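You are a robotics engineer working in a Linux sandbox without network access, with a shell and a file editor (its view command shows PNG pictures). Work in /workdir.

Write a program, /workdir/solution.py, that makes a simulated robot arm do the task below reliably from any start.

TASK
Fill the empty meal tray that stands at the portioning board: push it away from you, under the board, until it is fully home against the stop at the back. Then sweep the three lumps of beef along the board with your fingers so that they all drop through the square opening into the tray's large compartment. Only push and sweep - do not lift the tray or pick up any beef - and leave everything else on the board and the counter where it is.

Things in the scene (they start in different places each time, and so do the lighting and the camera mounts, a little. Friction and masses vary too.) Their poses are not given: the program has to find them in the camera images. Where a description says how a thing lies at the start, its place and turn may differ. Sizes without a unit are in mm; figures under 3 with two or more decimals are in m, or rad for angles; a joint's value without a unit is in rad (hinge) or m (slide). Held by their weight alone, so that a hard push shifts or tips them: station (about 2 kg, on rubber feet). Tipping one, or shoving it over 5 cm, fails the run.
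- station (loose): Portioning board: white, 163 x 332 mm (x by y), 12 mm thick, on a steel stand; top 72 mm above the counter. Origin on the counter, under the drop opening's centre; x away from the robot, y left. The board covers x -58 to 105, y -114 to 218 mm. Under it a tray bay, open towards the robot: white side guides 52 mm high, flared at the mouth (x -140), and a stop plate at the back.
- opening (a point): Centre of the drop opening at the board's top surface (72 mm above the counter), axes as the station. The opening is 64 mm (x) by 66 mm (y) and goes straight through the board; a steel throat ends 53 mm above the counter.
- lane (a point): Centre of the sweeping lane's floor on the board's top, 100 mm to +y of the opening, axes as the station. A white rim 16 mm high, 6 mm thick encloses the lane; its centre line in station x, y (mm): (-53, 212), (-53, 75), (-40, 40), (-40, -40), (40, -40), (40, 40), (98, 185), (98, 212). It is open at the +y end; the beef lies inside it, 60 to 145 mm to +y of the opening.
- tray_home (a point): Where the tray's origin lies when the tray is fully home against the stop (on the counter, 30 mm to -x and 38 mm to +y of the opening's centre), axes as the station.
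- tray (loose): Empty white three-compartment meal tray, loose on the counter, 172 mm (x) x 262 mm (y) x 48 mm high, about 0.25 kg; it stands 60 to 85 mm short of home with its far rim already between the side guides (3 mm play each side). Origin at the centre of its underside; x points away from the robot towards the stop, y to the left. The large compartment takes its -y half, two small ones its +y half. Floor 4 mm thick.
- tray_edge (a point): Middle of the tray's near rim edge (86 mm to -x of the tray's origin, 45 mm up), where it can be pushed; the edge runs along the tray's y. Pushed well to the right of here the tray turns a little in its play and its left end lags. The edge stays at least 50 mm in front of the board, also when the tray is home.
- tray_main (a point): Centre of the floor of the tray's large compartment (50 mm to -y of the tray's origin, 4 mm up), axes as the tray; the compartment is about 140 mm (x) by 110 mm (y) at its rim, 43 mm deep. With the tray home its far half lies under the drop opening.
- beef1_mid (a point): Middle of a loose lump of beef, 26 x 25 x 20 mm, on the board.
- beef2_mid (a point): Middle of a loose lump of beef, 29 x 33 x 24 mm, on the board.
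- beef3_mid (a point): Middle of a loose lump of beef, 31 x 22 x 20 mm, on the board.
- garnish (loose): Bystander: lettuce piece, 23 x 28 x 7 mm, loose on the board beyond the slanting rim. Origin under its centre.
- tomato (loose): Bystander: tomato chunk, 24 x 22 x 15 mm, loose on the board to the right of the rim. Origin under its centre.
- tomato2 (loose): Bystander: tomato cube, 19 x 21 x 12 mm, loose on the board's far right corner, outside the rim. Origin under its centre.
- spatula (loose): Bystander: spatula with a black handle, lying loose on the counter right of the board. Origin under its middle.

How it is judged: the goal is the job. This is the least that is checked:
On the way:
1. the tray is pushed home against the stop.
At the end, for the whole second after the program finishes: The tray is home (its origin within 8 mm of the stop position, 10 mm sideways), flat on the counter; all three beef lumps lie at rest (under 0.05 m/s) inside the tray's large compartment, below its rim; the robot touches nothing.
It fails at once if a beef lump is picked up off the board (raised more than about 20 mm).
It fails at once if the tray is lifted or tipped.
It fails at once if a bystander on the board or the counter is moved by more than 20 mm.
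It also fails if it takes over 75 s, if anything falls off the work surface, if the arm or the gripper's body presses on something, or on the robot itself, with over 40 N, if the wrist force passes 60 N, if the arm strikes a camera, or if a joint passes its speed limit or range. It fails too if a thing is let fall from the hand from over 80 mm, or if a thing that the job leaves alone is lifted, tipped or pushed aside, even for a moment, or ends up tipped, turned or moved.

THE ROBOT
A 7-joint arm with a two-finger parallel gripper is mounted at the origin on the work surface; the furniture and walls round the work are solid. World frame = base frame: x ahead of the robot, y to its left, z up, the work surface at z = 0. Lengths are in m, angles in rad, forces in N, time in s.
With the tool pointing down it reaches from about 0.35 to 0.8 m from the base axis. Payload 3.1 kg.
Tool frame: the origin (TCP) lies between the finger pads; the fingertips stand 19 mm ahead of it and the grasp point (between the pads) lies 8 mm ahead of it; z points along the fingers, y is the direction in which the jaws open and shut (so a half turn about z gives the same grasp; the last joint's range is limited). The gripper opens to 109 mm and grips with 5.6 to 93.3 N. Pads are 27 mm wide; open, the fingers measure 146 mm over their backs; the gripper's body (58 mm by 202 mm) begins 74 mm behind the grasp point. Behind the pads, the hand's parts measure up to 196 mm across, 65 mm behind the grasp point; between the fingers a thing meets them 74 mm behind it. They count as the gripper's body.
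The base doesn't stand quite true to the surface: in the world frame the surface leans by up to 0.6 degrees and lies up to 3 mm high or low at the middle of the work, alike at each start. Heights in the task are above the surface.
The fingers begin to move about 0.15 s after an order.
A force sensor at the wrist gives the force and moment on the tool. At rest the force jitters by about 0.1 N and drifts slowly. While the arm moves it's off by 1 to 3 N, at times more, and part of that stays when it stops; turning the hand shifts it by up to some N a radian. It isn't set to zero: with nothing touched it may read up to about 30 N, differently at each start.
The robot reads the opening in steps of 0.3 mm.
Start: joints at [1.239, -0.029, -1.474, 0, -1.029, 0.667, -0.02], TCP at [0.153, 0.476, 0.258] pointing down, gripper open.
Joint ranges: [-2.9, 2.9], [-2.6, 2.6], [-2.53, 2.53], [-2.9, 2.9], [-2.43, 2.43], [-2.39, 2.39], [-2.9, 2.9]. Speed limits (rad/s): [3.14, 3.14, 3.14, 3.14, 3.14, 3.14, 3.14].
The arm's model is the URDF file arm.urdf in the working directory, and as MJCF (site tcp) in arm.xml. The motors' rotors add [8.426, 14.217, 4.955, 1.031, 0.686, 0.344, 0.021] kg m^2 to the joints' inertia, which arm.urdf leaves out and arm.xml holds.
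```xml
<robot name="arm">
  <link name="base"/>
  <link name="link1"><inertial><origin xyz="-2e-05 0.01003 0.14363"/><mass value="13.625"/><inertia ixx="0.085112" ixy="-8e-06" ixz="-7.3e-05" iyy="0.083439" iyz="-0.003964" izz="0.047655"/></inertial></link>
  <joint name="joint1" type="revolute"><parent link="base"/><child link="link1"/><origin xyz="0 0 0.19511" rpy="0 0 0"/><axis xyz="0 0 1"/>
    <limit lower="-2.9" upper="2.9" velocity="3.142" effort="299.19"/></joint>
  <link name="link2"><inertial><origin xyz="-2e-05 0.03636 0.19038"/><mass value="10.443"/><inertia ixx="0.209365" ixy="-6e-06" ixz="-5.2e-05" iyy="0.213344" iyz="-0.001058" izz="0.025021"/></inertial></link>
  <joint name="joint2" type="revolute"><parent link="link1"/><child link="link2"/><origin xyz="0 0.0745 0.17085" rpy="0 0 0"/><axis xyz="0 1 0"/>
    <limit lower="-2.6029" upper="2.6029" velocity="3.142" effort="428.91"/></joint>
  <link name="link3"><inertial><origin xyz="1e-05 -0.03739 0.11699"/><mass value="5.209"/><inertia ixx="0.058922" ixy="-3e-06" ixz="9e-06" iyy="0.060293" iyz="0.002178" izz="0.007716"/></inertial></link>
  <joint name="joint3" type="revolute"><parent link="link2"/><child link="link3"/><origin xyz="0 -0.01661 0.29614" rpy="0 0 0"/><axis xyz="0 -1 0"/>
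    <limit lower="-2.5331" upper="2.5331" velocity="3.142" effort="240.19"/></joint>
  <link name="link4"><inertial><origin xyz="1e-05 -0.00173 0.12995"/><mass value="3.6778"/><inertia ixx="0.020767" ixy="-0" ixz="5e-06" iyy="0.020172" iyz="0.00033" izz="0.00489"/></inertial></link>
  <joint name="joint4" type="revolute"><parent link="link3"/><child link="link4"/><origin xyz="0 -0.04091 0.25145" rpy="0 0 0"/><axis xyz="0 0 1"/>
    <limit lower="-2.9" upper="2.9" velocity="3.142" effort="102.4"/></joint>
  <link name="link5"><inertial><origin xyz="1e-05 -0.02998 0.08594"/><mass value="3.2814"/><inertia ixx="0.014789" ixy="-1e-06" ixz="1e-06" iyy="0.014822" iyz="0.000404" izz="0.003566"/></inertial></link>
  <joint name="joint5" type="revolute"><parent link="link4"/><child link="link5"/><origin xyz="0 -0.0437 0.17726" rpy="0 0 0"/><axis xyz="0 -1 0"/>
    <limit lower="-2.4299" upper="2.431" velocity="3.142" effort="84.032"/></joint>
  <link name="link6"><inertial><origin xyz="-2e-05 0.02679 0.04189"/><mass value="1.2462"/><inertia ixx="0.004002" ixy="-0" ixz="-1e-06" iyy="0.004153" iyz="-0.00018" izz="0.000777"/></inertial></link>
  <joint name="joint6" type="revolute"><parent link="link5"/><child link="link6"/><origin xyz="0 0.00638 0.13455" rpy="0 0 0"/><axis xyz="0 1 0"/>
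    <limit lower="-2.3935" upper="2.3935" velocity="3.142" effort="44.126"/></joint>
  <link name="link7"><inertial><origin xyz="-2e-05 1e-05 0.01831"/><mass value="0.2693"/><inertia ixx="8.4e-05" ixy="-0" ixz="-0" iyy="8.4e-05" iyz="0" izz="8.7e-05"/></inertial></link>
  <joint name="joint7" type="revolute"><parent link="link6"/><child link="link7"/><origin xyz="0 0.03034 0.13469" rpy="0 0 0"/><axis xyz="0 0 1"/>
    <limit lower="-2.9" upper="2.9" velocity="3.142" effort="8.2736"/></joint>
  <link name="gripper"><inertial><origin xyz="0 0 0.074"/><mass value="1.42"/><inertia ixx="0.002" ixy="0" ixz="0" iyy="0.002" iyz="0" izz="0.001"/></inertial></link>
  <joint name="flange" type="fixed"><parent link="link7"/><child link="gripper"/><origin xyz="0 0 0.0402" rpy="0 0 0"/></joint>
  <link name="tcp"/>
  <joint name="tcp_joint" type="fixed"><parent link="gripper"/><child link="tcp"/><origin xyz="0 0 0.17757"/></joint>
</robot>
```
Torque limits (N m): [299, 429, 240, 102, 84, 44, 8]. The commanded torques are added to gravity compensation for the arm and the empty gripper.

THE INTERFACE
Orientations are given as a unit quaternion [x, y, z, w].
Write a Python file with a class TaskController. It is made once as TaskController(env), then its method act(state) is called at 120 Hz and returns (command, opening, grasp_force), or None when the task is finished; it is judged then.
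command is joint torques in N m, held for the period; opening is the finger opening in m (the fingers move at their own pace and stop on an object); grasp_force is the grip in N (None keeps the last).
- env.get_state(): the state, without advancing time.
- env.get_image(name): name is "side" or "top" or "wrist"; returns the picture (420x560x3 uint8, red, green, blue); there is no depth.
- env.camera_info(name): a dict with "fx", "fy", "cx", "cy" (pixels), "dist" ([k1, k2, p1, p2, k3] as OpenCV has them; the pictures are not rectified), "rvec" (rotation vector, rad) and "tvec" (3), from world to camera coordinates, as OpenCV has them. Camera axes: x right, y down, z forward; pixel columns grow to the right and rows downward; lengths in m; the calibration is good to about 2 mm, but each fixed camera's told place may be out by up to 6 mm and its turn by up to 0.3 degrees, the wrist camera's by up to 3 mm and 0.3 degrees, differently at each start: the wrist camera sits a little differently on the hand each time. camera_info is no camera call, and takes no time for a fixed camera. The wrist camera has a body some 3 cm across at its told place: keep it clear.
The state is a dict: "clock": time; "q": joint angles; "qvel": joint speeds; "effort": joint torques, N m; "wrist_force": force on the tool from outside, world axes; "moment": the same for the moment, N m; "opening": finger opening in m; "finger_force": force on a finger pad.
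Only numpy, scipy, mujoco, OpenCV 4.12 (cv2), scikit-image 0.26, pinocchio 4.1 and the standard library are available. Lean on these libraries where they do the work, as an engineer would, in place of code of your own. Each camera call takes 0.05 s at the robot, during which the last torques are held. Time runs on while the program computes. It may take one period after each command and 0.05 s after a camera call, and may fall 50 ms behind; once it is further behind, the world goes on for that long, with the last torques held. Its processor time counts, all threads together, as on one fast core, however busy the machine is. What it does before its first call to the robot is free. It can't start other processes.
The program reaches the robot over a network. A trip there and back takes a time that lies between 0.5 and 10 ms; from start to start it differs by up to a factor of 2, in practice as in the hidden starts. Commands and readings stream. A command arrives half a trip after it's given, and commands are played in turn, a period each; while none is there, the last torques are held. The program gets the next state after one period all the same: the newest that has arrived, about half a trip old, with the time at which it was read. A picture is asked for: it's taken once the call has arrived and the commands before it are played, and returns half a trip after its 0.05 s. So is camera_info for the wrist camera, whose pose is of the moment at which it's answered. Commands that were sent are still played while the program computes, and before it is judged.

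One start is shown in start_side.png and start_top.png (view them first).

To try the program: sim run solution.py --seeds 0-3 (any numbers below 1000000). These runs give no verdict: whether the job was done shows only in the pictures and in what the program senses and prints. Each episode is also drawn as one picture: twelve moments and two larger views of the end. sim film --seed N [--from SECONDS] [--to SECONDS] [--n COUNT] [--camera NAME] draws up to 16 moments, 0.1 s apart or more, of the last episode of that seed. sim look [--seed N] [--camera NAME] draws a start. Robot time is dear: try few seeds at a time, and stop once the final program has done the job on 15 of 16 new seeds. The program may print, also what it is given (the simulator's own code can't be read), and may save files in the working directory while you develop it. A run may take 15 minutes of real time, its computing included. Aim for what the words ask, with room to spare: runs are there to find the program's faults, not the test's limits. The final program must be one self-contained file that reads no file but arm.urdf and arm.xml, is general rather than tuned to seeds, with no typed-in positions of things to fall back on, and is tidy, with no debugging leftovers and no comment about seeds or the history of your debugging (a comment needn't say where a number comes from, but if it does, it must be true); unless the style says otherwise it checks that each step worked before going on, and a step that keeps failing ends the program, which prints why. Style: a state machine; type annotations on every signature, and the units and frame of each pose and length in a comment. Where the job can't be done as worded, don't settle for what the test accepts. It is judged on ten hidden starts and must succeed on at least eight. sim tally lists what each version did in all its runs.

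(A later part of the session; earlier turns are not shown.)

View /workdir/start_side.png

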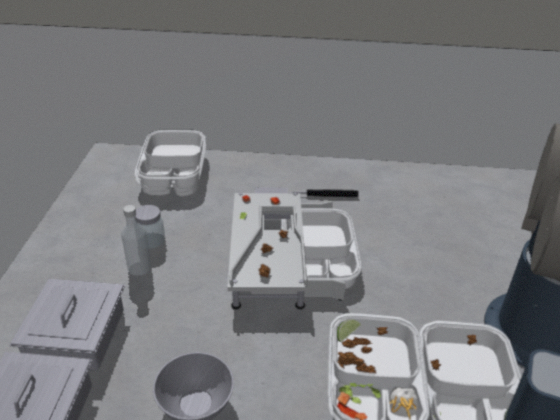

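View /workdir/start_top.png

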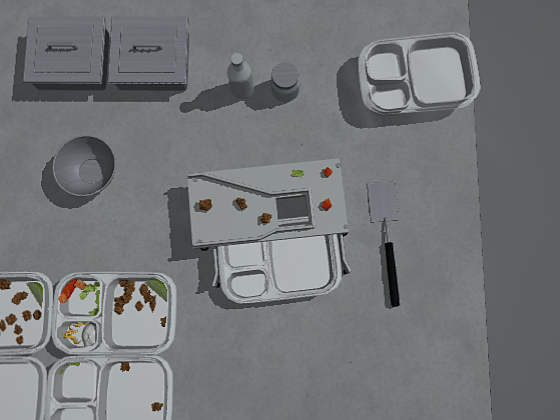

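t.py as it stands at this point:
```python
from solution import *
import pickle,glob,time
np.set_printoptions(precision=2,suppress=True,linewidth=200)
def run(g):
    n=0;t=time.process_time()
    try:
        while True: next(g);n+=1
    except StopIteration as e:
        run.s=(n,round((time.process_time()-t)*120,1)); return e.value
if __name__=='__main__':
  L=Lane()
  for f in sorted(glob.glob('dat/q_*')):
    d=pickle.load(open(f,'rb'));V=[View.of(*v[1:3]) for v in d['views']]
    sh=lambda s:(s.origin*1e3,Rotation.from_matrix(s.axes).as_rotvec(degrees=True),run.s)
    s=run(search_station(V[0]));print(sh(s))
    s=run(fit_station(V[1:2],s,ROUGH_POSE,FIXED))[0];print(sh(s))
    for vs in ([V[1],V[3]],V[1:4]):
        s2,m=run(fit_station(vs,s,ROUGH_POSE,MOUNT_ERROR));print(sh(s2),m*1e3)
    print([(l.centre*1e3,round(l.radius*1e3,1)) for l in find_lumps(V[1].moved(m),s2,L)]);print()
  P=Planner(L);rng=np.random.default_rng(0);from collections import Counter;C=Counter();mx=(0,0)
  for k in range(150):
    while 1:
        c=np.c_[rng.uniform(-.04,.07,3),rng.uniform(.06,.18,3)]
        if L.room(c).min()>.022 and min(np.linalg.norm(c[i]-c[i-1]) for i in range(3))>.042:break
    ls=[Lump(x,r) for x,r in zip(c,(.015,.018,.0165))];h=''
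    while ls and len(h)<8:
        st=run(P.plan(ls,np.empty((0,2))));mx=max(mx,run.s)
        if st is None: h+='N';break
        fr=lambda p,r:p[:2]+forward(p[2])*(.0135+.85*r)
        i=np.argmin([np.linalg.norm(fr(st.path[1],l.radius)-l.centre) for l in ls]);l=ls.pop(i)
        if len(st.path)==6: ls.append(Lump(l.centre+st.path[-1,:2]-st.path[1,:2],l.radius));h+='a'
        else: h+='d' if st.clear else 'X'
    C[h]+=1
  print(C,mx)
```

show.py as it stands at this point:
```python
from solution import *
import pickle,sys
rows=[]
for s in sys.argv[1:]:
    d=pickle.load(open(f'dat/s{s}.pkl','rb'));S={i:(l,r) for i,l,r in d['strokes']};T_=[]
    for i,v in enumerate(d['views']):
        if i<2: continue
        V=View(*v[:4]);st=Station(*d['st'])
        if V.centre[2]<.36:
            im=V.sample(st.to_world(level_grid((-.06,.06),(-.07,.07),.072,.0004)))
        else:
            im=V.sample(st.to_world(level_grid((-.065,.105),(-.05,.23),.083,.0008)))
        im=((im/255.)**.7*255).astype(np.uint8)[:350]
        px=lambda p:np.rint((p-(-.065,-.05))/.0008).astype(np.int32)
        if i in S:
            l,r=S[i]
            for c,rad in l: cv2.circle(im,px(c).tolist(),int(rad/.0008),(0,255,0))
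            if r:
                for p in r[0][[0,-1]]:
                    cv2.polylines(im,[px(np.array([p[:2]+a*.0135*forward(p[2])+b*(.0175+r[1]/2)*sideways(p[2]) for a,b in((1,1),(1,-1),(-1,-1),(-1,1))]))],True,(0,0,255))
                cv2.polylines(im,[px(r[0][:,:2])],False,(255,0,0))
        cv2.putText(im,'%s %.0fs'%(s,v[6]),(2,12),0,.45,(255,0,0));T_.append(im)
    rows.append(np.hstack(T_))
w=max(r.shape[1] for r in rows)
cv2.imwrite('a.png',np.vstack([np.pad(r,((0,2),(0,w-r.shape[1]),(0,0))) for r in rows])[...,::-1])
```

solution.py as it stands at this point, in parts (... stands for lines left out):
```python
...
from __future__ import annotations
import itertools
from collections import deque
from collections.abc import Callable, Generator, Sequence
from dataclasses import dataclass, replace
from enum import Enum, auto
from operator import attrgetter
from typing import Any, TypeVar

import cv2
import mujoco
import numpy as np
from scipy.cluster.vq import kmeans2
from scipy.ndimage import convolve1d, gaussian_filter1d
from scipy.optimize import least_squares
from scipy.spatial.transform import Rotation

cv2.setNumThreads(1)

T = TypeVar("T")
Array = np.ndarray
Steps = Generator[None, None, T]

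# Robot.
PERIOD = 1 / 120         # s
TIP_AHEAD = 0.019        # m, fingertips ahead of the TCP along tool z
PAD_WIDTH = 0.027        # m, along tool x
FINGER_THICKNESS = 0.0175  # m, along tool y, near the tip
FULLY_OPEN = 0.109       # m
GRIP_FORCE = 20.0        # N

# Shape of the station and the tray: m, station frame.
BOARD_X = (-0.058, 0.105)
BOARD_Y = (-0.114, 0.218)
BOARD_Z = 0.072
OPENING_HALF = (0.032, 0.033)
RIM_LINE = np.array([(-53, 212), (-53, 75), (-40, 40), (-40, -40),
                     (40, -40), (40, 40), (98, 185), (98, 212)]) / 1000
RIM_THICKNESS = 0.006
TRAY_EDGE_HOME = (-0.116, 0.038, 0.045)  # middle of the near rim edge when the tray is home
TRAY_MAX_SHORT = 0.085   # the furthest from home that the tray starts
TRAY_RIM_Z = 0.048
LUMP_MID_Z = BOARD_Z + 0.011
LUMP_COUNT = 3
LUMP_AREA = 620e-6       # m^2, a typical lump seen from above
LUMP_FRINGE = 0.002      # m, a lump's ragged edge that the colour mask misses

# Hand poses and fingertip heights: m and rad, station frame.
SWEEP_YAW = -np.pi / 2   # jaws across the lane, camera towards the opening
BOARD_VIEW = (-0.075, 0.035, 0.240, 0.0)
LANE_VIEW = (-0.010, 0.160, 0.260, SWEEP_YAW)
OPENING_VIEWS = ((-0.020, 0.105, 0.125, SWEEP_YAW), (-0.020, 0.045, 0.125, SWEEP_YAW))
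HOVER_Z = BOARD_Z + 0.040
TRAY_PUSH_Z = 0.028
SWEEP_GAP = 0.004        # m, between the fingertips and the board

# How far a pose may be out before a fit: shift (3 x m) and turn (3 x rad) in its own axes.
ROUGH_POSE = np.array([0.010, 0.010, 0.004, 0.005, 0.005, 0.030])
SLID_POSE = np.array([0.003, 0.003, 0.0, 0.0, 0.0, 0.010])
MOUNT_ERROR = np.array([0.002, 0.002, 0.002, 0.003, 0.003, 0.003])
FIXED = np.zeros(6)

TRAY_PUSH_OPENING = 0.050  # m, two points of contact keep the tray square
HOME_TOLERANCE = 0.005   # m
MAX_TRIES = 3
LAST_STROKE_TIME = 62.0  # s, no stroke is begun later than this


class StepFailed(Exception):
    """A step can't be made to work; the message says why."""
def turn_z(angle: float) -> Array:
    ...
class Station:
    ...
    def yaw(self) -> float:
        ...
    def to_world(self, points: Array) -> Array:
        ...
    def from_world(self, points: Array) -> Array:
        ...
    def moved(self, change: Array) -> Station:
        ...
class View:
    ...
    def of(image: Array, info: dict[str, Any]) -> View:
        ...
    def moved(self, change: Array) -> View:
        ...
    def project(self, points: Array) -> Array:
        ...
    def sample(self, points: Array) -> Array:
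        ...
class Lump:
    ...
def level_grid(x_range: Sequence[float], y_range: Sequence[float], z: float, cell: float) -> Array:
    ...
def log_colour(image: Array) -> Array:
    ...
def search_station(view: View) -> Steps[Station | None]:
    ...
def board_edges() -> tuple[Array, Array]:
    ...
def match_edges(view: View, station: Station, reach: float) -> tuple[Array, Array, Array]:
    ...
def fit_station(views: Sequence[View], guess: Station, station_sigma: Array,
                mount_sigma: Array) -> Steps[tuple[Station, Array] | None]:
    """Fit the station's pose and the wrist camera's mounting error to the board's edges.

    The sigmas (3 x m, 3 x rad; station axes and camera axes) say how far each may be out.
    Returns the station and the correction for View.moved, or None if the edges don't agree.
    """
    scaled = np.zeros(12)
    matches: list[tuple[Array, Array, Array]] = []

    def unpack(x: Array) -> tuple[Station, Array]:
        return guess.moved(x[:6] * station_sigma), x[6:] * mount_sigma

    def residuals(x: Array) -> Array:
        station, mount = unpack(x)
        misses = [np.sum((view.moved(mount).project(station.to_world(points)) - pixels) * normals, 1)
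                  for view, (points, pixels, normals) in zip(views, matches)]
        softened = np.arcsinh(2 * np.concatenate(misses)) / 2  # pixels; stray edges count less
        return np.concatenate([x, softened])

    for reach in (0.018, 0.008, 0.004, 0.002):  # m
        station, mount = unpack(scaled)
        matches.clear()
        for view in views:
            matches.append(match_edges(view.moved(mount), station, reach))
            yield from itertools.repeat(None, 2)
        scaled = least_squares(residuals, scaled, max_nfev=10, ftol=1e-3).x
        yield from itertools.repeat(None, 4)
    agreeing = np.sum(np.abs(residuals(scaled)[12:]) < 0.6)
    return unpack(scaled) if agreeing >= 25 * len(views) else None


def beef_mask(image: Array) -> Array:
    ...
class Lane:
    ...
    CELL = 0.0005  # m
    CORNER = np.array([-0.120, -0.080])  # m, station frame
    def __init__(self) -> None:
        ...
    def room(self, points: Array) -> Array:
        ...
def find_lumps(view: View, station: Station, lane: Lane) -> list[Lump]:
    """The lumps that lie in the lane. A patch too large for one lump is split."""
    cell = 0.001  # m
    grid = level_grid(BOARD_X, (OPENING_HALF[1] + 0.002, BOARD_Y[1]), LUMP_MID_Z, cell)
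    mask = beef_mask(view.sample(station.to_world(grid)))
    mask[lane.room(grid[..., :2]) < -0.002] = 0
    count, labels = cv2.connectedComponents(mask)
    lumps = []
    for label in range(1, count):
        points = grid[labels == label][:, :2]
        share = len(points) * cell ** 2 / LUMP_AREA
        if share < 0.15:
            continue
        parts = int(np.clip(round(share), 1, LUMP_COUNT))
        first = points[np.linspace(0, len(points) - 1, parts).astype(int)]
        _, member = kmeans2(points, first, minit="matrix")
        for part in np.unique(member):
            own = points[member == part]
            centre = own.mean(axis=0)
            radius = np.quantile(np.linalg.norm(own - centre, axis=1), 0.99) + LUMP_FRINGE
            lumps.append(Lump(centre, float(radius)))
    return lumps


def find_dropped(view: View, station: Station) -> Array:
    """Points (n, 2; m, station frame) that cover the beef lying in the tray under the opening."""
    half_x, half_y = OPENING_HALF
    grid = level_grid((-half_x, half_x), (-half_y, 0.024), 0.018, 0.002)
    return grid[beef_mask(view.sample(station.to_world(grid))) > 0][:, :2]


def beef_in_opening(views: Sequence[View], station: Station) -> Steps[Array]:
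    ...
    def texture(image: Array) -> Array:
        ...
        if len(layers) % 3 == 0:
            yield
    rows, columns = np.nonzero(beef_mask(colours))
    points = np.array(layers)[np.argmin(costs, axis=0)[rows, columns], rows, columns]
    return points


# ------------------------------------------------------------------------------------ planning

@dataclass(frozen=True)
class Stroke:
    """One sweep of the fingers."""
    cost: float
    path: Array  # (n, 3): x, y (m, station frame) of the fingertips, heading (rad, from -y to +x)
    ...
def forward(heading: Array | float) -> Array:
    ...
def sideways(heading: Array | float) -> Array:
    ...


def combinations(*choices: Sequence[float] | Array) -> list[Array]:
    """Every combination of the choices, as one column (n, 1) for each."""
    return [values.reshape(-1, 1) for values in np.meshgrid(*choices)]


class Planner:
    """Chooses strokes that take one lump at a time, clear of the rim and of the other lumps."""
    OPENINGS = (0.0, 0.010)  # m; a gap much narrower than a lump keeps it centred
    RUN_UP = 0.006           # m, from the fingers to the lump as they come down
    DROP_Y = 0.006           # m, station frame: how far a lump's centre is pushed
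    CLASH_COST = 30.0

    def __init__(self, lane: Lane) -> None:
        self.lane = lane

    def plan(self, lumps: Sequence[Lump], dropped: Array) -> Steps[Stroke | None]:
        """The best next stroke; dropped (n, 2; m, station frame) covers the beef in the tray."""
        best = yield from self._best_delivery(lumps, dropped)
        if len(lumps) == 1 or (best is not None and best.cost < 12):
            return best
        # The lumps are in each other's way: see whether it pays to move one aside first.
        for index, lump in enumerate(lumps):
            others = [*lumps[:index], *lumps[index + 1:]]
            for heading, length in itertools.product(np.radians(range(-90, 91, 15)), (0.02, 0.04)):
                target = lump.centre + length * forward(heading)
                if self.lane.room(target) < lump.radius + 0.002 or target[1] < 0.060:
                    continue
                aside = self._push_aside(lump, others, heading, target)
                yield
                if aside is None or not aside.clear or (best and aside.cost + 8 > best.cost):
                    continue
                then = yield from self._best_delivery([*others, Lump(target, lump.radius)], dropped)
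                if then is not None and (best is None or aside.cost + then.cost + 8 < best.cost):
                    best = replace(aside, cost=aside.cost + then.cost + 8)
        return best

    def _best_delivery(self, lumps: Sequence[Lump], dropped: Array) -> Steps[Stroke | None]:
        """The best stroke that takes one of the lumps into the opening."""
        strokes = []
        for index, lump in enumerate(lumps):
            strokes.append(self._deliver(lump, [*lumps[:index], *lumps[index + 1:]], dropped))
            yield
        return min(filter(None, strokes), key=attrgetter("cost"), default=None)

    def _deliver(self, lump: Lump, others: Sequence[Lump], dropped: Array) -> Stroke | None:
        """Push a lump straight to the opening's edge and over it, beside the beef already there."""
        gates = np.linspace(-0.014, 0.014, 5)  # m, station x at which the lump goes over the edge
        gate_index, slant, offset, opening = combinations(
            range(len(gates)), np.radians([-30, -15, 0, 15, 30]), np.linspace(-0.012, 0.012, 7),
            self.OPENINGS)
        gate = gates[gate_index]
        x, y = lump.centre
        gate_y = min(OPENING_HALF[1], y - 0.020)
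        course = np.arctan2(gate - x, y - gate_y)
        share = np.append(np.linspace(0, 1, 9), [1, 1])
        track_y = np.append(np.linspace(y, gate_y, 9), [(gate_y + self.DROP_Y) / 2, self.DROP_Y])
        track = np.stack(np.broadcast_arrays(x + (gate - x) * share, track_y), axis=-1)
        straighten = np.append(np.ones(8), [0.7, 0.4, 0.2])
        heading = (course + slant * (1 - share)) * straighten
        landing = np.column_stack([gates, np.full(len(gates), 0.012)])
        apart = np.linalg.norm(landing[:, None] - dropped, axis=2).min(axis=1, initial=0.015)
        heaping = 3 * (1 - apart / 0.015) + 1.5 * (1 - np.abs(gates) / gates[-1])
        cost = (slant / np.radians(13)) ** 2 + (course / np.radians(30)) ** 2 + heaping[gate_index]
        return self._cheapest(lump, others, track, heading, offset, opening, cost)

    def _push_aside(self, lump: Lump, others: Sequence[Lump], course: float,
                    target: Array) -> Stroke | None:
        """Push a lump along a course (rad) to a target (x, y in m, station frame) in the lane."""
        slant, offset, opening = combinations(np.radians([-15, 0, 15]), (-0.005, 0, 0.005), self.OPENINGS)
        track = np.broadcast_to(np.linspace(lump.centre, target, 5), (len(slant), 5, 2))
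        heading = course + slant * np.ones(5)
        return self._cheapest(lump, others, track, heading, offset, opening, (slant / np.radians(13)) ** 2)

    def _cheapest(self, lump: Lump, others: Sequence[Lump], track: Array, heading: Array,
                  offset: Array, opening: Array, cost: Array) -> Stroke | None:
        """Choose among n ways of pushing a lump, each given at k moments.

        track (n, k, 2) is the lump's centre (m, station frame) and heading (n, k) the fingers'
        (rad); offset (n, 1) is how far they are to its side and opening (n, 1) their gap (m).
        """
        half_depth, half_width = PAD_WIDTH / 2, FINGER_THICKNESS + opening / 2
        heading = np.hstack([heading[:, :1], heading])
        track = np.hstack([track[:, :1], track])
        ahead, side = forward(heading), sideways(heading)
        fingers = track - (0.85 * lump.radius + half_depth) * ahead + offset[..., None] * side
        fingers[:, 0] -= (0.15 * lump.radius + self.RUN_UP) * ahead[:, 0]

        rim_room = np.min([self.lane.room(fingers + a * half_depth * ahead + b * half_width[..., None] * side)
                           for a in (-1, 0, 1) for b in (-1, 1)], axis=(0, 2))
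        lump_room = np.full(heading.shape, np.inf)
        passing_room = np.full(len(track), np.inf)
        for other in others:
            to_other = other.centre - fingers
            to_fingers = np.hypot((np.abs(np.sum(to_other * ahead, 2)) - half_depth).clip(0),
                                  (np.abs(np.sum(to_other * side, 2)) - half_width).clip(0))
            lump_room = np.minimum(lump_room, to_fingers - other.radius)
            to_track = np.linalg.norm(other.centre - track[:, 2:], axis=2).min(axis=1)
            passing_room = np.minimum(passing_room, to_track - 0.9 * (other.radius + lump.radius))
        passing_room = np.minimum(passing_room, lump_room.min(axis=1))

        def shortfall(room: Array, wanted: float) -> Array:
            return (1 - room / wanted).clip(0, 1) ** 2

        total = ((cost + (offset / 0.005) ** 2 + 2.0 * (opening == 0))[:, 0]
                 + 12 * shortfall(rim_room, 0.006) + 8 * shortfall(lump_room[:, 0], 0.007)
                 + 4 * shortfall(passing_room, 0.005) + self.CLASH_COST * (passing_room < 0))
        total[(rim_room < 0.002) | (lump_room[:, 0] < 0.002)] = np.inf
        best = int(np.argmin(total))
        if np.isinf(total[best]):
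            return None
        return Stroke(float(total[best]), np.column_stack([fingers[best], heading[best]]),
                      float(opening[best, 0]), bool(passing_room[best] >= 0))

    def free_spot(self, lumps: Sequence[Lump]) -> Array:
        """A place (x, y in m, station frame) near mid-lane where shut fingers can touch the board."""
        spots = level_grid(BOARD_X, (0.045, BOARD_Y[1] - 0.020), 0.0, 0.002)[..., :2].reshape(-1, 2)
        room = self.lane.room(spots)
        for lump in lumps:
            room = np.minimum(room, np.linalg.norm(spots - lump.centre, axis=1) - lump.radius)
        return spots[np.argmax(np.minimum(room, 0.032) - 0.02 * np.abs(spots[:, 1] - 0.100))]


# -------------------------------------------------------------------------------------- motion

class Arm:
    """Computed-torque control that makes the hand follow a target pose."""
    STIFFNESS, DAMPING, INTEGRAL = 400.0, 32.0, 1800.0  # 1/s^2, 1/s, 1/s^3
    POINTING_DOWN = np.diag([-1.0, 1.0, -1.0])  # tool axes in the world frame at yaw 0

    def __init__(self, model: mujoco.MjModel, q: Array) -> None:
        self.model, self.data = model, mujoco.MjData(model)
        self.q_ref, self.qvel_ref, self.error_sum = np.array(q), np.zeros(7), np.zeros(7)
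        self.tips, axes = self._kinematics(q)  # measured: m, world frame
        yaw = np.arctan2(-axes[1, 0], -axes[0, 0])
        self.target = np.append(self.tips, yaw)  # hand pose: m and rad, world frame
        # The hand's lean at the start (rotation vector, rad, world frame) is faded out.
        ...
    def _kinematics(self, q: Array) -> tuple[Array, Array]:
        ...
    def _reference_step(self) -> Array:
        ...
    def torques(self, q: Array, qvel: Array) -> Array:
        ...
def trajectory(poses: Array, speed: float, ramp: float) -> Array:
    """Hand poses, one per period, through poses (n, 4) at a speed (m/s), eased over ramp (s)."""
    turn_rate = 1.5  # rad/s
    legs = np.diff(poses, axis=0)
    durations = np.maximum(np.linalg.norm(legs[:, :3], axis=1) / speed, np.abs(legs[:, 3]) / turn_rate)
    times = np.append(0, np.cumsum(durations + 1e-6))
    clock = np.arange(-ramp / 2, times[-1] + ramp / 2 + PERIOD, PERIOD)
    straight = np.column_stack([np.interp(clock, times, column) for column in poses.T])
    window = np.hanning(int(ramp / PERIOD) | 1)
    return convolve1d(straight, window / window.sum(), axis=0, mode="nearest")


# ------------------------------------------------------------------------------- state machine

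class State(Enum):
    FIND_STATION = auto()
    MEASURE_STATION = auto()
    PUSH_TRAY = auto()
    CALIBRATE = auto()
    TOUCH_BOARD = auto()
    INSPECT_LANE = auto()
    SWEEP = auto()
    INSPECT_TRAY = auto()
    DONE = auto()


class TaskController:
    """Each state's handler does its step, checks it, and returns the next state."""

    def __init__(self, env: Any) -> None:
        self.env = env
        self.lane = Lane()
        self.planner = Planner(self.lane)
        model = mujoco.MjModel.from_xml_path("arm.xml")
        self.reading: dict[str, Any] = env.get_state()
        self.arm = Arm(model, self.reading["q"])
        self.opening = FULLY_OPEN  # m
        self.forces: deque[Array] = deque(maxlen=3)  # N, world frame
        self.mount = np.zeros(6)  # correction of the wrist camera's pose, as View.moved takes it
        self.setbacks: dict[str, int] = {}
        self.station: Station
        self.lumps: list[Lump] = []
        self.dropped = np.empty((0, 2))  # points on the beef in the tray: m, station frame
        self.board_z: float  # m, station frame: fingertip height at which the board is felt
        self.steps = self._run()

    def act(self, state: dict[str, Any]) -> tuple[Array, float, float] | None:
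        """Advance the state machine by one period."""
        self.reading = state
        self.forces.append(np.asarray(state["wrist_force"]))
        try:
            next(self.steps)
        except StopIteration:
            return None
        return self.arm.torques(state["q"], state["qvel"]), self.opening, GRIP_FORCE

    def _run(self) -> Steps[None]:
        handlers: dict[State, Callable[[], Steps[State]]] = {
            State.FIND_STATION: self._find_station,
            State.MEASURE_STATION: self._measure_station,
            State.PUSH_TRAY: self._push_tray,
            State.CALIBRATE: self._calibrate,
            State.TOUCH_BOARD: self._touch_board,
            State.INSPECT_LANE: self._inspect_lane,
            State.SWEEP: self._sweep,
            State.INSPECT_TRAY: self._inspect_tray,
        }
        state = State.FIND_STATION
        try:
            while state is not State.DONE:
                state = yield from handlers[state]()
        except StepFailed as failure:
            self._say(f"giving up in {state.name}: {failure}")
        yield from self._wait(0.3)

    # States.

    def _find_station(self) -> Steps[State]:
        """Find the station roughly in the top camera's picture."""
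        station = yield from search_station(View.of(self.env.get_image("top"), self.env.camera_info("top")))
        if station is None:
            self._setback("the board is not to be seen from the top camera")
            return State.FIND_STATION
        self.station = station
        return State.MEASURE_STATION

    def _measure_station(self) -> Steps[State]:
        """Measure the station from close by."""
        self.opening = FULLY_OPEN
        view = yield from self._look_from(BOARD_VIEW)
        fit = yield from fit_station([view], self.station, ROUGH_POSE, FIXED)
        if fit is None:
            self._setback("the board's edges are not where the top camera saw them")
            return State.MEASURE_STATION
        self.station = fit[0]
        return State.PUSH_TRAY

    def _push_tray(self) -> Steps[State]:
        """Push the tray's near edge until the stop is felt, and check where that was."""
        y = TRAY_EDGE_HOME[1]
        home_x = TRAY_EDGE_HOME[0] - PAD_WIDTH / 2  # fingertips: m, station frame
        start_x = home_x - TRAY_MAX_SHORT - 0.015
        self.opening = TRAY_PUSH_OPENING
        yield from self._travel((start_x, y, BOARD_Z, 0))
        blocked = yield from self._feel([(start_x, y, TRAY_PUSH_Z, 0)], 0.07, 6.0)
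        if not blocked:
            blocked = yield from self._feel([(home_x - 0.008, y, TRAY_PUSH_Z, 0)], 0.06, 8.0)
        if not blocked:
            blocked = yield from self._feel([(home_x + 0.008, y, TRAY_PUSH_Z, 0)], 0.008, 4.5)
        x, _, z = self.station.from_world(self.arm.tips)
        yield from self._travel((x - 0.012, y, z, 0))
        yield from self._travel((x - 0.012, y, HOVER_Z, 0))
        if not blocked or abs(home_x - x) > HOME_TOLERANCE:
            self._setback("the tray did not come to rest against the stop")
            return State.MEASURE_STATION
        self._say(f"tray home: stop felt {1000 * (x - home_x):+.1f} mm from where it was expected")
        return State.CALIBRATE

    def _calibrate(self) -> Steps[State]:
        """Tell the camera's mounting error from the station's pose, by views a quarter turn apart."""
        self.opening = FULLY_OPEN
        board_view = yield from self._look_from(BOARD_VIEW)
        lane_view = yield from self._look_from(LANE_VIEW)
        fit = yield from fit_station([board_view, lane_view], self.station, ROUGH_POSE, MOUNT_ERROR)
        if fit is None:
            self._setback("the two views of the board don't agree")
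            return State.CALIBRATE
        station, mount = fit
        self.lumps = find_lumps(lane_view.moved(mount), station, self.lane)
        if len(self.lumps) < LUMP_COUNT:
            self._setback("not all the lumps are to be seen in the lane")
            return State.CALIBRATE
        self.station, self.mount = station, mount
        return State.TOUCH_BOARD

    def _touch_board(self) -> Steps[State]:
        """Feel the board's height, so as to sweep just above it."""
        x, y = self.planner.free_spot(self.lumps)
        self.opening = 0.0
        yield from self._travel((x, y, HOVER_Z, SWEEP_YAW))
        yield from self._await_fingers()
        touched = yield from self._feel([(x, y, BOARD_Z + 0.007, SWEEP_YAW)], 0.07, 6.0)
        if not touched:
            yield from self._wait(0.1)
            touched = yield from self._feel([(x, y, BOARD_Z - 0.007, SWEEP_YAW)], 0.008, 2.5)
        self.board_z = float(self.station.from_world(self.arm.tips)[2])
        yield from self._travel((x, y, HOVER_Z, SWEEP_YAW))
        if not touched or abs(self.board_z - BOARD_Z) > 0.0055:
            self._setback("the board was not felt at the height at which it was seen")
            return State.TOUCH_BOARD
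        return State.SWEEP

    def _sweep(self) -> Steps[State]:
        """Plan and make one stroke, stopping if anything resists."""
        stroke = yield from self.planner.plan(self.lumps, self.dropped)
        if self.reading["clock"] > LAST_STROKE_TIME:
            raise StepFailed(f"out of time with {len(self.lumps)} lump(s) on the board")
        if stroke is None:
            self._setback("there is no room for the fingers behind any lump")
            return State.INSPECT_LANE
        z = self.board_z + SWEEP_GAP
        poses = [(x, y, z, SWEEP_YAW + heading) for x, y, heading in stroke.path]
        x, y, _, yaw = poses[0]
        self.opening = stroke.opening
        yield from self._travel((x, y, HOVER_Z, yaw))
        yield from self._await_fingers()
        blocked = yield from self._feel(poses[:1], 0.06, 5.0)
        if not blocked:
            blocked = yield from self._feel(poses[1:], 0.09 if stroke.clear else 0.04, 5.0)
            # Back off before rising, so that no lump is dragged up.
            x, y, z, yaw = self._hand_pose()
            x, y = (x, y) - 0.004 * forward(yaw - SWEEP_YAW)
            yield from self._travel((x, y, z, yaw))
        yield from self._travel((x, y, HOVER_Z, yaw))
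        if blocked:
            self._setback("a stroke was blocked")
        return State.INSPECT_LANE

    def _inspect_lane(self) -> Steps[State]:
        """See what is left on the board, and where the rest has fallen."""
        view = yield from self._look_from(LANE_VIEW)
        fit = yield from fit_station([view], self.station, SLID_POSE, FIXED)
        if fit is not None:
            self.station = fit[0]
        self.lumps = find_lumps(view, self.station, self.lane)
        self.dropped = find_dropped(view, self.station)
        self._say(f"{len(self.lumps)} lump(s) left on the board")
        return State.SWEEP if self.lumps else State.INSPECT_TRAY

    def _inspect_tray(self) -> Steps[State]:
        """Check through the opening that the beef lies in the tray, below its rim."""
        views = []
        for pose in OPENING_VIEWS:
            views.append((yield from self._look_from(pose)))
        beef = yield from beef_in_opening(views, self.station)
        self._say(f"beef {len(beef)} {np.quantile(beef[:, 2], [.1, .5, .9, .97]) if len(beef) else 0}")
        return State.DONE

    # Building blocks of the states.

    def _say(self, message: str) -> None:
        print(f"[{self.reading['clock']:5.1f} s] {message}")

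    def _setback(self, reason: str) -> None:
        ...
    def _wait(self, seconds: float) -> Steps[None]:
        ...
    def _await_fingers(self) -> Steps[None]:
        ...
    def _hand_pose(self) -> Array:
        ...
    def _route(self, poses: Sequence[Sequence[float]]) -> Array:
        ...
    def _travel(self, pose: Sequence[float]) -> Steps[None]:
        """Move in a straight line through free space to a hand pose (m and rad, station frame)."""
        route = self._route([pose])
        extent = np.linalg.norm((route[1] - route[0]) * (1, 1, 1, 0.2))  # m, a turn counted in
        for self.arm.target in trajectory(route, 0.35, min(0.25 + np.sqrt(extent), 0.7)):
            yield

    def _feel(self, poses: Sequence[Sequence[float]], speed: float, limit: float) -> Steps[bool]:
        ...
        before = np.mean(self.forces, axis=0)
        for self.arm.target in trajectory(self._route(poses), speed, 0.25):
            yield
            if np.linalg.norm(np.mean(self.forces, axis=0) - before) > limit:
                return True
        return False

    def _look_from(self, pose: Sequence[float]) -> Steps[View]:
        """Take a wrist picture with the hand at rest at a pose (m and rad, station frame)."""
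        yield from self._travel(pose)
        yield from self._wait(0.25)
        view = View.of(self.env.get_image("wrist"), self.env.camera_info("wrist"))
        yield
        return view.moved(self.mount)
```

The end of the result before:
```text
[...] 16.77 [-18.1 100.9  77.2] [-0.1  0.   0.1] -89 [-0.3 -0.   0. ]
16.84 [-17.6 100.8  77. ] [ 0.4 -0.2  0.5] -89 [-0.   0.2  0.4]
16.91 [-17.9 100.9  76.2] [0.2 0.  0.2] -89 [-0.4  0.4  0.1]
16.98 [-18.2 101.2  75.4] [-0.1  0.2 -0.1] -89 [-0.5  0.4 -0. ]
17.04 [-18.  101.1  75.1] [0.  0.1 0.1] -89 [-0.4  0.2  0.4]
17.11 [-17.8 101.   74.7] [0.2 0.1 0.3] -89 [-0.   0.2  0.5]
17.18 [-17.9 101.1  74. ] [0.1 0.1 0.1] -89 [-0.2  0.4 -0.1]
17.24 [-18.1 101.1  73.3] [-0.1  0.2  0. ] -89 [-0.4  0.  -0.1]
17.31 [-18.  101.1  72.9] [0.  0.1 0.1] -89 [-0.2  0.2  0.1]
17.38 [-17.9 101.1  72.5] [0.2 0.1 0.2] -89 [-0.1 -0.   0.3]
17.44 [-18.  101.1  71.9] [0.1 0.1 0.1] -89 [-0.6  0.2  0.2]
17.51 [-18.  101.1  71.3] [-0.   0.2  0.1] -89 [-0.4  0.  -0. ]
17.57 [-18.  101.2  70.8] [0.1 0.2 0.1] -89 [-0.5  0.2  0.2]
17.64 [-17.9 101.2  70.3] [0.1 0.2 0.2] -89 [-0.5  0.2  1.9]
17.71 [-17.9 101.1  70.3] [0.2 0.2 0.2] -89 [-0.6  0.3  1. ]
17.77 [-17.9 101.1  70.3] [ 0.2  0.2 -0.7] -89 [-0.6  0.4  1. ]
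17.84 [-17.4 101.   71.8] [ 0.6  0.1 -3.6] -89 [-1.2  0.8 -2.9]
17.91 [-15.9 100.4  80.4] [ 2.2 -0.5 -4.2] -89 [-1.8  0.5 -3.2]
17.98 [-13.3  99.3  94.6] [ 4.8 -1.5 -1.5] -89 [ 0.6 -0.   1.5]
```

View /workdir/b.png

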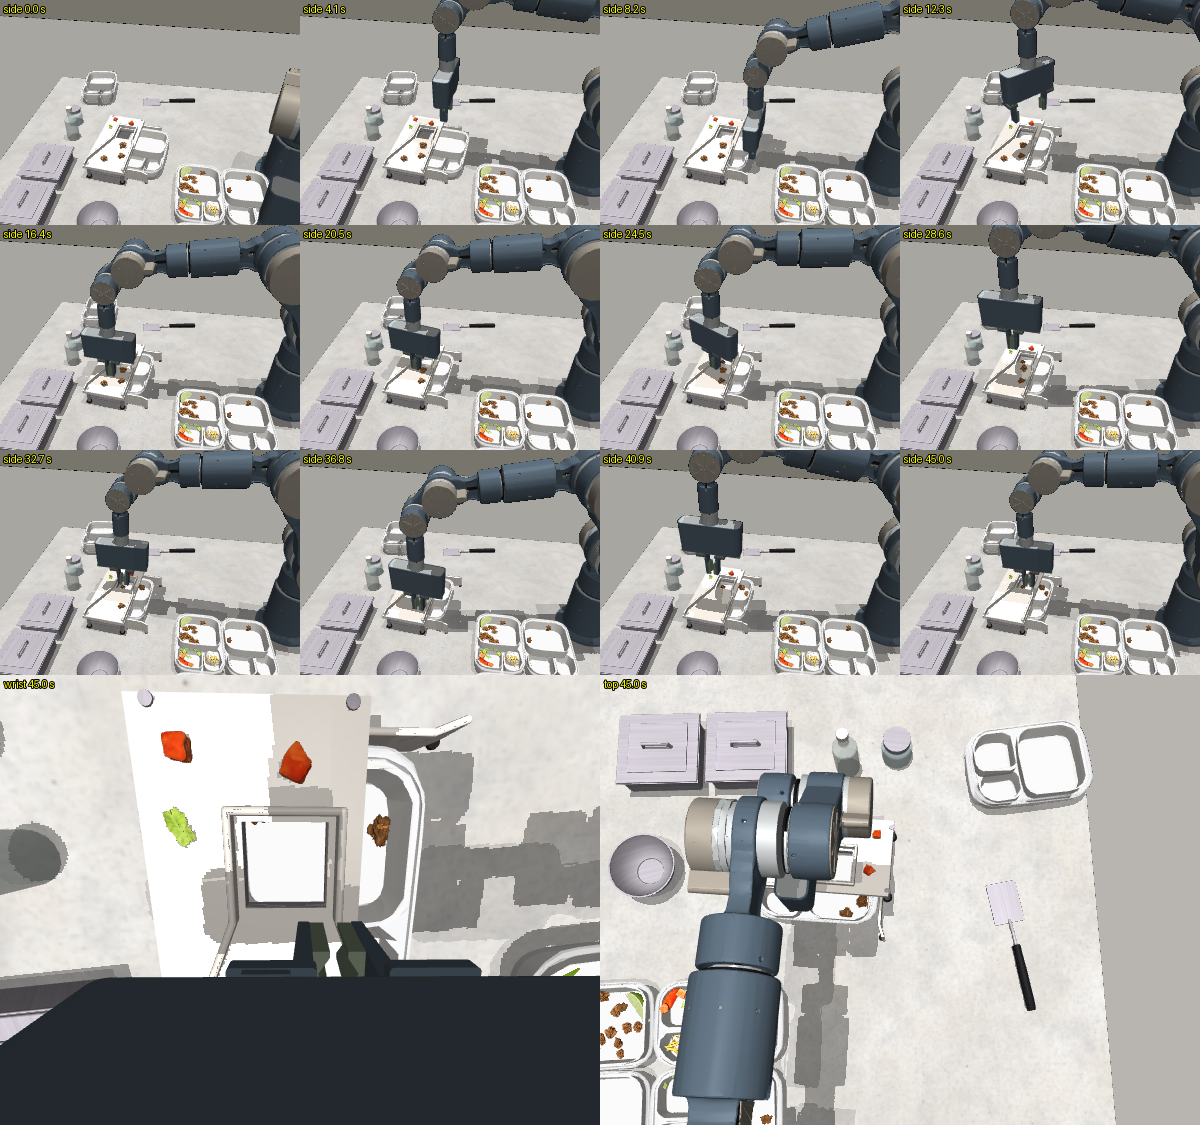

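```bash
cd /workdir; cat > ed.py <<'E'
s=open('solution.py').read()
def rep(a,b):
    global s
    assert s.count(a)==1,(a,s.count(a)); s=s.replace(a,b)
def span(a,b,new):
    global s
    i=s.index(a);j=s.index(b,i); s=s[:i]+new+s[j:]
rep("TRAY_RIM_Z = 0.048\n","COMPARTMENT_X = (-0.100, 0.040)  # the large compartment when the tray is home\nCOMPARTMENT_Y = (-0.067, 0.043)\nTRAY_FLOOR_Z = 0.004\n")
rep("LUMP_MID_Z = BOARD_Z + 0.011\n","LUMP_HALF_HEIGHT = 0.011\n")
rep("LUMP_MID_Z, cell)","BOARD_Z + LUMP_HALF_HEIGHT, cell)")
span("OPENING_VIEWS =","HOVER_Z","TRAY_VIEWS = ((-0.020, 0.130, 0.115, SWEEP_YAW),  # through the opening\n              (-0.210, 0.066, 0.115, SWEEP_YAW))  # under the board's near edge\n")
rep("HOME_TOLERANCE = 0.005 ","HOME_TOLERANCE = 0.004 ")
span("def find_dropped","# ------------------------------------------------------------------------------------ planning",'''def count_in_tray(views: Sequence[View], station: Station) -> int:
    """How many lumps the views show in the large compartment, part of which the board hides."""
    cell = 0.001  # m
    z = TRAY_FLOOR_Z + LUMP_HALF_HEIGHT  # m, station frame
    grid = level_grid(COMPARTMENT_X, COMPARTMENT_Y, z, cell)
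    beef = np.zeros(grid.shape[:2], np.uint8)
    for view in views:
        eye = station.from_world(view.centre)
        at_board = (grid + (eye - grid) * (BOARD_Z - z) / (eye[2] - z))[..., :2]
        in_sight = (at_board[..., 0] < BOARD_X[0]) | np.all(np.abs(at_board) < OPENING_HALF, axis=2)
        beef |= beef_mask(view.sample(station.to_world(grid))) & in_sight
    shares = cv2.connectedComponentsWithStats(beef)[2][1:, cv2.CC_STAT_AREA] * cell ** 2 / LUMP_AREA
    return int(np.rint(shares[shares > 0.1]).clip(1).sum())


''')
span("class Planner:","    def free_spot",'''class Planner:
    """Chooses strokes that take one lump at a time, clear of the rim and of the other lumps.

    The lumps roll easily, so the fingers face along the lump's track and stand slightly apart,
    which cradles it. The gap is much narrower than a lump.
    """
    OPENINGS = (0.0, 0.006, 0.012)  # m, between the fingers
    RUN_UP = 0.004                  # m, from the fingers to the lump's circle as they come down
    DROP_Y = 0.006                  # m, station frame: how far a lump's centre is pushed
    MIN_HEADING = np.radians(-41)   # rad, keeps the last joint within its range
    EXTRA_STROKE_COST = 7.0
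    CLASH_COST = 40.0

    def __init__(self, lane: Lane) -> None:
        self.lane = lane

    def plan(self, lumps: Sequence[Lump]) -> Steps[Stroke | None]:
        """The best next stroke. If the lumps are in each other's way, it moves one aside."""
        best = yield from self._best_delivery(lumps)
        if len(lumps) == 1 or (best and best.cost < self.EXTRA_STROKE_COST + 2):
            return best
        detours = []
        for index, lump in enumerate(lumps):
            others = [*lumps[:index], *lumps[index + 1:]]
            for heading in np.radians(range(-180, 180, 15)):
                for length in (0.015, 0.030, 0.045):  # m
                    moved = Lump(lump.centre + length * forward(heading), lump.radius)
                    stroke = self._push_aside(lump, others, heading, moved.centre)
                    if stroke and stroke.clear:
                        detours.append((stroke, [*others, moved]))
                yield
        for index in np.argsort([stroke.cost for stroke, _ in detours])[:40]:
            stroke, layout = detours[index]
            if best and stroke.cost > best.cost:
                break
            then = yield from self._best_delivery(layout)
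            if then and (best is None or stroke.cost + then.cost < best.cost):
                best = replace(stroke, cost=stroke.cost + then.cost)
        return best

    def _best_delivery(self, lumps: Sequence[Lump]) -> Steps[Stroke | None]:
        """The best stroke that takes one of the lumps into the opening."""
        strokes = []
        for index, lump in enumerate(lumps):
            strokes.append(self._deliver(lump, [*lumps[:index], *lumps[index + 1:]]))
            yield
        return min(filter(None, strokes), key=attrgetter("cost"), default=None)

    def _deliver(self, lump: Lump, others: Sequence[Lump]) -> Stroke | None:
        """Push a lump along a smooth curve to the opening's edge, and over it."""
        gate_x, first, last, offset, opening = combinations(
            (-0.009, 0.0, 0.009),  # m, station frame: where the lump goes over the edge
            np.radians(range(-40, 41, 10)), np.radians([-18, 0, 18]),  # rad, headings
            np.linspace(-0.012, 0.012, 7), self.OPENINGS)
        x, y = lump.centre
        length = max(y - OPENING_HALF[1], 0.020)  # m, along -y
        curve = CubicHermiteSpline([0, length], np.hstack([np.full_like(gate_x, x), gate_x]),
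                                   np.tan(np.hstack([first, last])), axis=1)
        along = np.linspace(0, length, 10)
        track_x = np.hstack([curve(along), gate_x])
        track = np.stack(np.broadcast_arrays(track_x, np.append(y - along, self.DROP_Y)), axis=-1)
        heading = np.hstack([np.arctan(curve(along, 1)), np.zeros_like(last)])
        turning = np.abs(np.diff(heading)).sum(axis=1)
        cost = np.where(heading.min(axis=1) < self.MIN_HEADING, np.inf, (turning / np.radians(55)) ** 2)
        return self._cheapest(lump, others, track, heading, offset, opening, cost)

    def _push_aside(self, lump: Lump, others: Sequence[Lump], heading: float,
                    target: Array) -> Stroke | None:
        """Push a lump along a heading (rad) to a target (x, y in m, station frame) in the lane."""
        if self.lane.room(target) < lump.radius + 0.004 or not 0.060 < target[1] < BOARD_Y[1] - 0.040:
            return None
        offset, opening = combinations((-0.004, 0.0, 0.004), self.OPENINGS)
        track = np.broadcast_to(np.linspace(lump.centre, target, 5), (len(offset), 5, 2))
        stroke = self._cheapest(lump, others, track, np.full(track.shape[:2], heading), offset, opening,
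                                np.full(len(offset), self.EXTRA_STROKE_COST + abs(heading) / 2))
        if stroke:  # either face of the fingers will do
            stroke.path[:, 2] = (heading - self.MIN_HEADING) % np.pi + self.MIN_HEADING
        return stroke

    def _cheapest(self, lump: Lump, others: Sequence[Lump], track: Array, heading: Array,
                  offset: Array, opening: Array, cost: Array) -> Stroke | None:
        """Choose among n ways of pushing a lump, each given at k moments and with a cost (n,) so far.

        track (n, k, 2) is the lump's centre (m, station frame) and heading (n, k) the fingers'
        (rad); offset (n, 1) is how far they are to its side and opening (n, 1) their gap (m).
        """
        half_depth, half_width = PAD_WIDTH / 2, FINGER_THICKNESS + opening / 2
        heading = np.hstack([heading[:, :1], heading])
        track = np.hstack([track[:, :1], track])
        ahead, side = forward(heading), sideways(heading)
        contact = 0.8 * lump.radius  # m, from the lump's centre to the fingers while they push
        fingers = track - (contact + half_depth) * ahead + offset[..., None] * side
        fingers[:, 0] -= (lump.radius - contact + self.RUN_UP) * ahead[:, 0]

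        # Least distances (m): fingers to rim, fingers to other lumps, pushed lump to other lumps.
        to_side = half_width[..., None] * side
        rim_room = np.min([self.lane.room(fingers + a * half_depth * ahead + b * to_side)
                           for a in (-1, 0, 1) for b in (-1, 1)], axis=(0, 2))
        lump_room = np.full(heading.shape, np.inf)
        passing_room = np.full(len(track), np.inf)
        for other in others:
            to_other = other.centre - fingers
            along, across = (np.abs(np.einsum("nki,nki->nk", to_other, axis)) for axis in (ahead, side))
            to_fingers = np.hypot((along - half_depth).clip(0), (across - half_width).clip(0))
            lump_room = np.minimum(lump_room, to_fingers - other.radius)
            to_track = np.linalg.norm(other.centre - track[:, 2:], axis=2).min(axis=1)
            passing_room = np.minimum(passing_room, to_track - 0.9 * (other.radius + lump.radius))
        passing_room = np.minimum(passing_room, lump_room.min(axis=1))
        track_room = self.lane.room(track[:, 2:]).min(axis=1) - 0.6 * lump.radius

        def shortfall(room: Array, wanted: float) -> Array:
            return (1 - room / wanted).clip(0) ** 2

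        total = (cost + ((offset / 0.003) ** 2 + 7 * shortfall(opening, self.OPENINGS[-1]))[:, 0]
                 + 16 * shortfall(rim_room, 0.007) + 8 * shortfall(track_room, 0.006)
                 + 8 * shortfall(lump_room[:, 0], 0.006) + 4 * shortfall(passing_room.clip(0), 0.005)
                 + self.CLASH_COST * (passing_room < 0))
        total[(rim_room < 0.002) | (lump_room[:, 0] < 0.002)] = np.inf
        best = int(np.argmin(total))
        if np.isinf(total[best]):
            return None
        return Stroke(float(total[best]), np.column_stack([fingers[best], heading[best]]),
                      float(opening[best, 0]), bool(passing_room[best] >= 0))

''')
rep("from scipy.ndimage","from scipy.interpolate import CubicHermiteSpline\nfrom scipy.ndimage")
rep("    TOUCH_BOARD = auto()","    CHECK_HOME = auto()\n    TOUCH_BOARD = auto()")
rep("            State.TOUCH_BOARD: self","            State.CHECK_HOME: self._check_home,\n            State.TOUCH_BOARD: self")
span("        self.dropped = np.empty","        self.board_z","        self.tray_stop: Array  # m, world frame: the fingertips when the tray would go no further\n")
span("    def _push_tray","    def _calibrate",'''    def _push_tray(self) -> Steps[State]:
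        """Push the tray's near edge along the bay until it resists."""
        y = TRAY_EDGE_HOME[1]
        start_x = PUSH_END_X - TRAY_MAX_SHORT - 0.015  # fingertips: m, station frame
        self.opening = TRAY_PUSH_OPENING
        yield from self._travel((start_x, y, BOARD_Z, 0))
        yield from self._await_fingers()
        contact = yield from self._feel([(start_x, y, TRAY_PUSH_Z, 0)], speed=0.07, limit=6.0)
        if contact is None:
            contact = yield from self._feel([(PUSH_END_X - 0.008, y, TRAY_PUSH_Z, 0)], speed=0.07, limit=8.0)
        if contact is None:
            contact = yield from self._feel([(PUSH_END_X + 0.010, y, TRAY_PUSH_Z, 0)], speed=0.01, limit=4.5)
        x = self._hand_pose()[0]
        yield from self._travel((x, y, HOVER_Z, 0))
        if contact is None:
            self._setback("the stop was not felt")
            return State.MEASURE_STATION
        self.tray_stop = contact
        return State.CALIBRATE

''')
rep("TRAY_PUSH_Z = 0.028\n","TRAY_PUSH_Z = 0.028\nPUSH_END_X = TRAY_EDGE_HOME[0] - PAD_WIDTH / 2\n")
rep("""station, mount
        return State.TOUCH_BOARD""","""station, mount
        return State.CHECK_HOME""")
span("    def _touch_board","    # Building blocks",'''    def _check_home(self) -> Steps[State]:
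        """Check that what stopped the tray was the stop."""
        short = PUSH_END_X - self.station.from_world(self.tray_stop)[0]  # m
        if abs(short) > HOME_TOLERANCE:
            self._setback("the tray did not come to rest at the stop")
            return State.MEASURE_STATION
        self._say(f"tray home: its edge was felt {1000 * abs(short):.1f} mm from the home position")
        return State.TOUCH_BOARD

    def _touch_board(self) -> Steps[State]:
        """Feel the board's height, so as to sweep just above it."""
        x, y = self.planner.free_spot(self.lumps)
        self.opening = 0.0
        yield from self._travel((x, y, HOVER_Z, SWEEP_YAW))
        yield from self._await_fingers()
        contact = yield from self._feel([(x, y, BOARD_Z + 0.007, SWEEP_YAW)], speed=0.07, limit=6.0)
        if contact is None:
            contact = yield from self._feel([(x, y, BOARD_Z - 0.008, SWEEP_YAW)], speed=0.008, limit=2.5)
        yield from self._travel((x, y, HOVER_Z, SWEEP_YAW))
        if contact is None or abs(self.station.from_world(contact)[2] - BOARD_Z) > 0.006:
            self._setback("the board was not felt at the height at which it was seen")
            return State.TOUCH_BOARD
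        self.board_z = float(self.station.from_world(contact)[2])
        return State.SWEEP

    def _sweep(self) -> Steps[State]:
        """Plan and make one stroke, stopping if anything resists."""
        stroke = yield from self.planner.plan(self.lumps)
        if self.reading["clock"] > LAST_STROKE_TIME:
            raise StepFailed(f"out of time with {len(self.lumps)} lump(s) on the board")
        if stroke is None:
            self._setback("there is no room for the fingers behind any lump")
            return State.INSPECT_LANE
        poses = [(x, y, self.board_z + SWEEP_GAP, SWEEP_YAW + heading) for x, y, heading in stroke.path]
        x, y, _, yaw = poses[0]
        self.opening = stroke.opening
        yield from self._travel((x, y, HOVER_Z, yaw))
        yield from self._await_fingers()
        contact = yield from self._feel(poses[:1], speed=0.07, limit=5.0)
        if contact is None:
            contact = yield from self._feel(poses[1:], speed=0.08 if stroke.clear else 0.04, limit=5.0)
            x, y, _, yaw = self._hand_pose()
            x, y = (x, y) - 0.006 * forward(yaw - SWEEP_YAW)  # rise backwards: no lump is dragged up
        yield from self._travel((x, y, HOVER_Z, yaw))
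        if contact is not None:
            self._setback("a stroke was blocked")
        return State.INSPECT_LANE

    def _inspect_lane(self) -> Steps[State]:
        """See what is left on the board, and follow the station in case it has slid."""
        view = yield from self._look_from(LANE_VIEW)
        fit = yield from fit_station([view], self.station, SLID_POSE, FIXED)
        if fit is None:
            self._setback("the board's edges were lost")
            return State.INSPECT_LANE
        self.station = fit[0]
        self.lumps = find_lumps(view, self.station, self.lane)
        self._say(f"{len(self.lumps)} lump(s) left on the board")
        return State.SWEEP if self.lumps else State.INSPECT_TRAY

    def _inspect_tray(self) -> Steps[State]:
        """Count the lumps in the large compartment. This leaves the hand clear of everything."""
        views = []
        for pose in TRAY_VIEWS:
            views.append((yield from self._look_from(pose)))
        seen = count_in_tray(views, self.station)
        if seen >= LUMP_COUNT:
            self._say("done: the lane is empty and the beef is seen in the large compartment")
        else:
            self._say(f"the lane is empty, but only {seen} of {LUMP_COUNT} lumps can be made out in "
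                      "the large compartment; the board may hide the rest")
        return State.DONE

''')
span("        for self.arm.target in trajectory(route","    def _look_from",'''        for target in trajectory(route, 0.35, min(MIN_RAMP + extent, 0.7)):
            self.arm.target = target
            yield

    def _feel(self, poses: Sequence[Sequence[float]], speed: float, limit: float) -> Steps[Array | None]:
        """Move through hand poses (m and rad, station frame) at a speed (m/s).

        If the wrist force changes by more than limit (N), back off the way the hand came and
        return where the fingertips met the resistance (m, world frame).
        """
        back_off = 0.012  # m
        before = np.mean(self.forces, axis=0)
        targets = trajectory(self._route(poses), speed, MIN_RAMP)
        for index, target in enumerate(targets):
            self.arm.target = target
            yield
            if np.linalg.norm(np.mean(self.forces, axis=0) - before) > limit:
                contact = self.arm.tips
                near = np.linalg.norm(targets[:index + 1, :3] - target[:3], axis=1) < back_off
                for retreat in trajectory(np.array([target, targets[np.argmax(near)]]), 0.1, 0.3):
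                    self.arm.target = retreat
                    yield
                return contact
        return None

''')
rep("GRIP_FORCE = 20.0        # N\n","GRIP_FORCE = 20.0        # N\nMIN_RAMP = 0.45          # s, quicker starts and stops set the arm swinging\n")
rep("yield from self._wait(0.25)","yield from self._wait(0.15)")
open('solution.py','w').write(s)

t=open('t.py').read()
t=t.replace("P.plan(ls,np.empty((0,2)))","P.plan(ls)").replace("sorted(glob.glob('dat/q_*'))","[]").replace("(.015,.018,.0165)","(.014,.017,.016)")
t+='''
  for y in np.arange(.036,.2,.01):
    o=''
    for x in np.arange(-.04,.085,.005):
        c=np.array([x,y])
        if L.room(c)<.0095: o+='   .';continue
        st=P._deliver(Lump(c,.015),[]);o+='%4.0f'%st.cost if st else '   N'
    print('%3.0f'%(y*1e3),o)
'''
open('t.py','w').write(t)
r=open('rec.txt').read().replace("plan(l,d)","plan(l)").replace("pl(l,d)","pl(l)").replace("'boardz %.1f'","'q7max %.2f'%max(abs(l[4][6]) for l in s.log),'boardz %.1f'");open('rec.txt','w').write(r)
r=open('show.py').read().replace("im=V.sample(st.to_world(level_grid((-.06,.06),(-.07,.07),.072,.0004)))","im=V.sample(st.to_world(level_grid((-.132,.12),(-.13,.15),.047,.0008)));im[::6,20]=(255,0,0)");open('show.py','w').write(r)
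E
python ed.py && OMP_NUM_THREADS=1 python t.py
```

```text
Counter({'ddd': 113, 'dadd': 14, 'adadd': 10, 'addd': 8, 'dXd': 2, 'adXd': 2, 'dadN': 1}) (195, 118.9)
 36    .   .   .   N   N   9   2   2   0   1   2   9  31   N   .   .   .   .   .   .   .   .   .   .   .
 46    .   .   .   N  25   5   2   0   0   0   2   4  24   N   .   .   .   .   .   .   .   .   .   .   .
 56    .   .   N   N  15   3   2   0   0   0   2   2  11   N   N   .   .   .   .   .   .   .   .   .   .
 66    .   N   N  22   5   2   0   0   0   0   0   2   4  12  30   N   .   .   .   .   .   .   .   .   .
 76    .   N  32  13   4   2   0   0   0   0   0   0   2   4  14  30   N   .   .   .   .   .   .   .   .
 86    N   N  25  11   4   2   0   0   0   0   0   0   0   2   4  15  30   .   .   .   .   .   .   .   .
 96    N   N  21   9   3   1   0   0   0   0   0   0   0   0   2   6  16  31   .   .   .   .   .   .   .
106    N   N  18   7   2   0   0   0   0   0   0   0   0   0   1   3   8  17  33   .   .   .   .   .   .
116    N  29  15   5   2   0   0   0   0   0   0   0   0   0   0   2   4   9  19   N   .   .   .   .   .
126    N  26  13   4   2   0   0   0   0   0   0   0   0   0   0   0   2   4  10  21   N   .   .   .   .
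136    N  25  11   4   2   0   0   0   0   0   0   0   0   0   0   0   0   2   4  12  24   .   .   .   .
146    N  23  11   4   2   0   0   0   0   0   0   0   0   0   0   0   0   0   2   5  14  26   .   .   .
156    N  21  10   4   2   0   0   0   0   0   0   0   0   0   0   0   0   0   0   3   7  15  28   .   .
166    N  20  10   4   2   0   0   0   0   0   0   0   0   0   0   0   0   0   0   2   7  14  25   N   .
176    N  19  10   4   1   0   0   0   0   0   0   0   0   0   0   0   0   0   0   1   4   9  16  28   N
186   36  17   9   4   1   0   0   0   0   0   0   0   0   0   0   0   0   0   0   0   2   4  11  21   N
196   35  17   9   4   1   0   0   0   0   0   0   0   0   0   0   0   0   0   0   0   2   4  11  19  32
```

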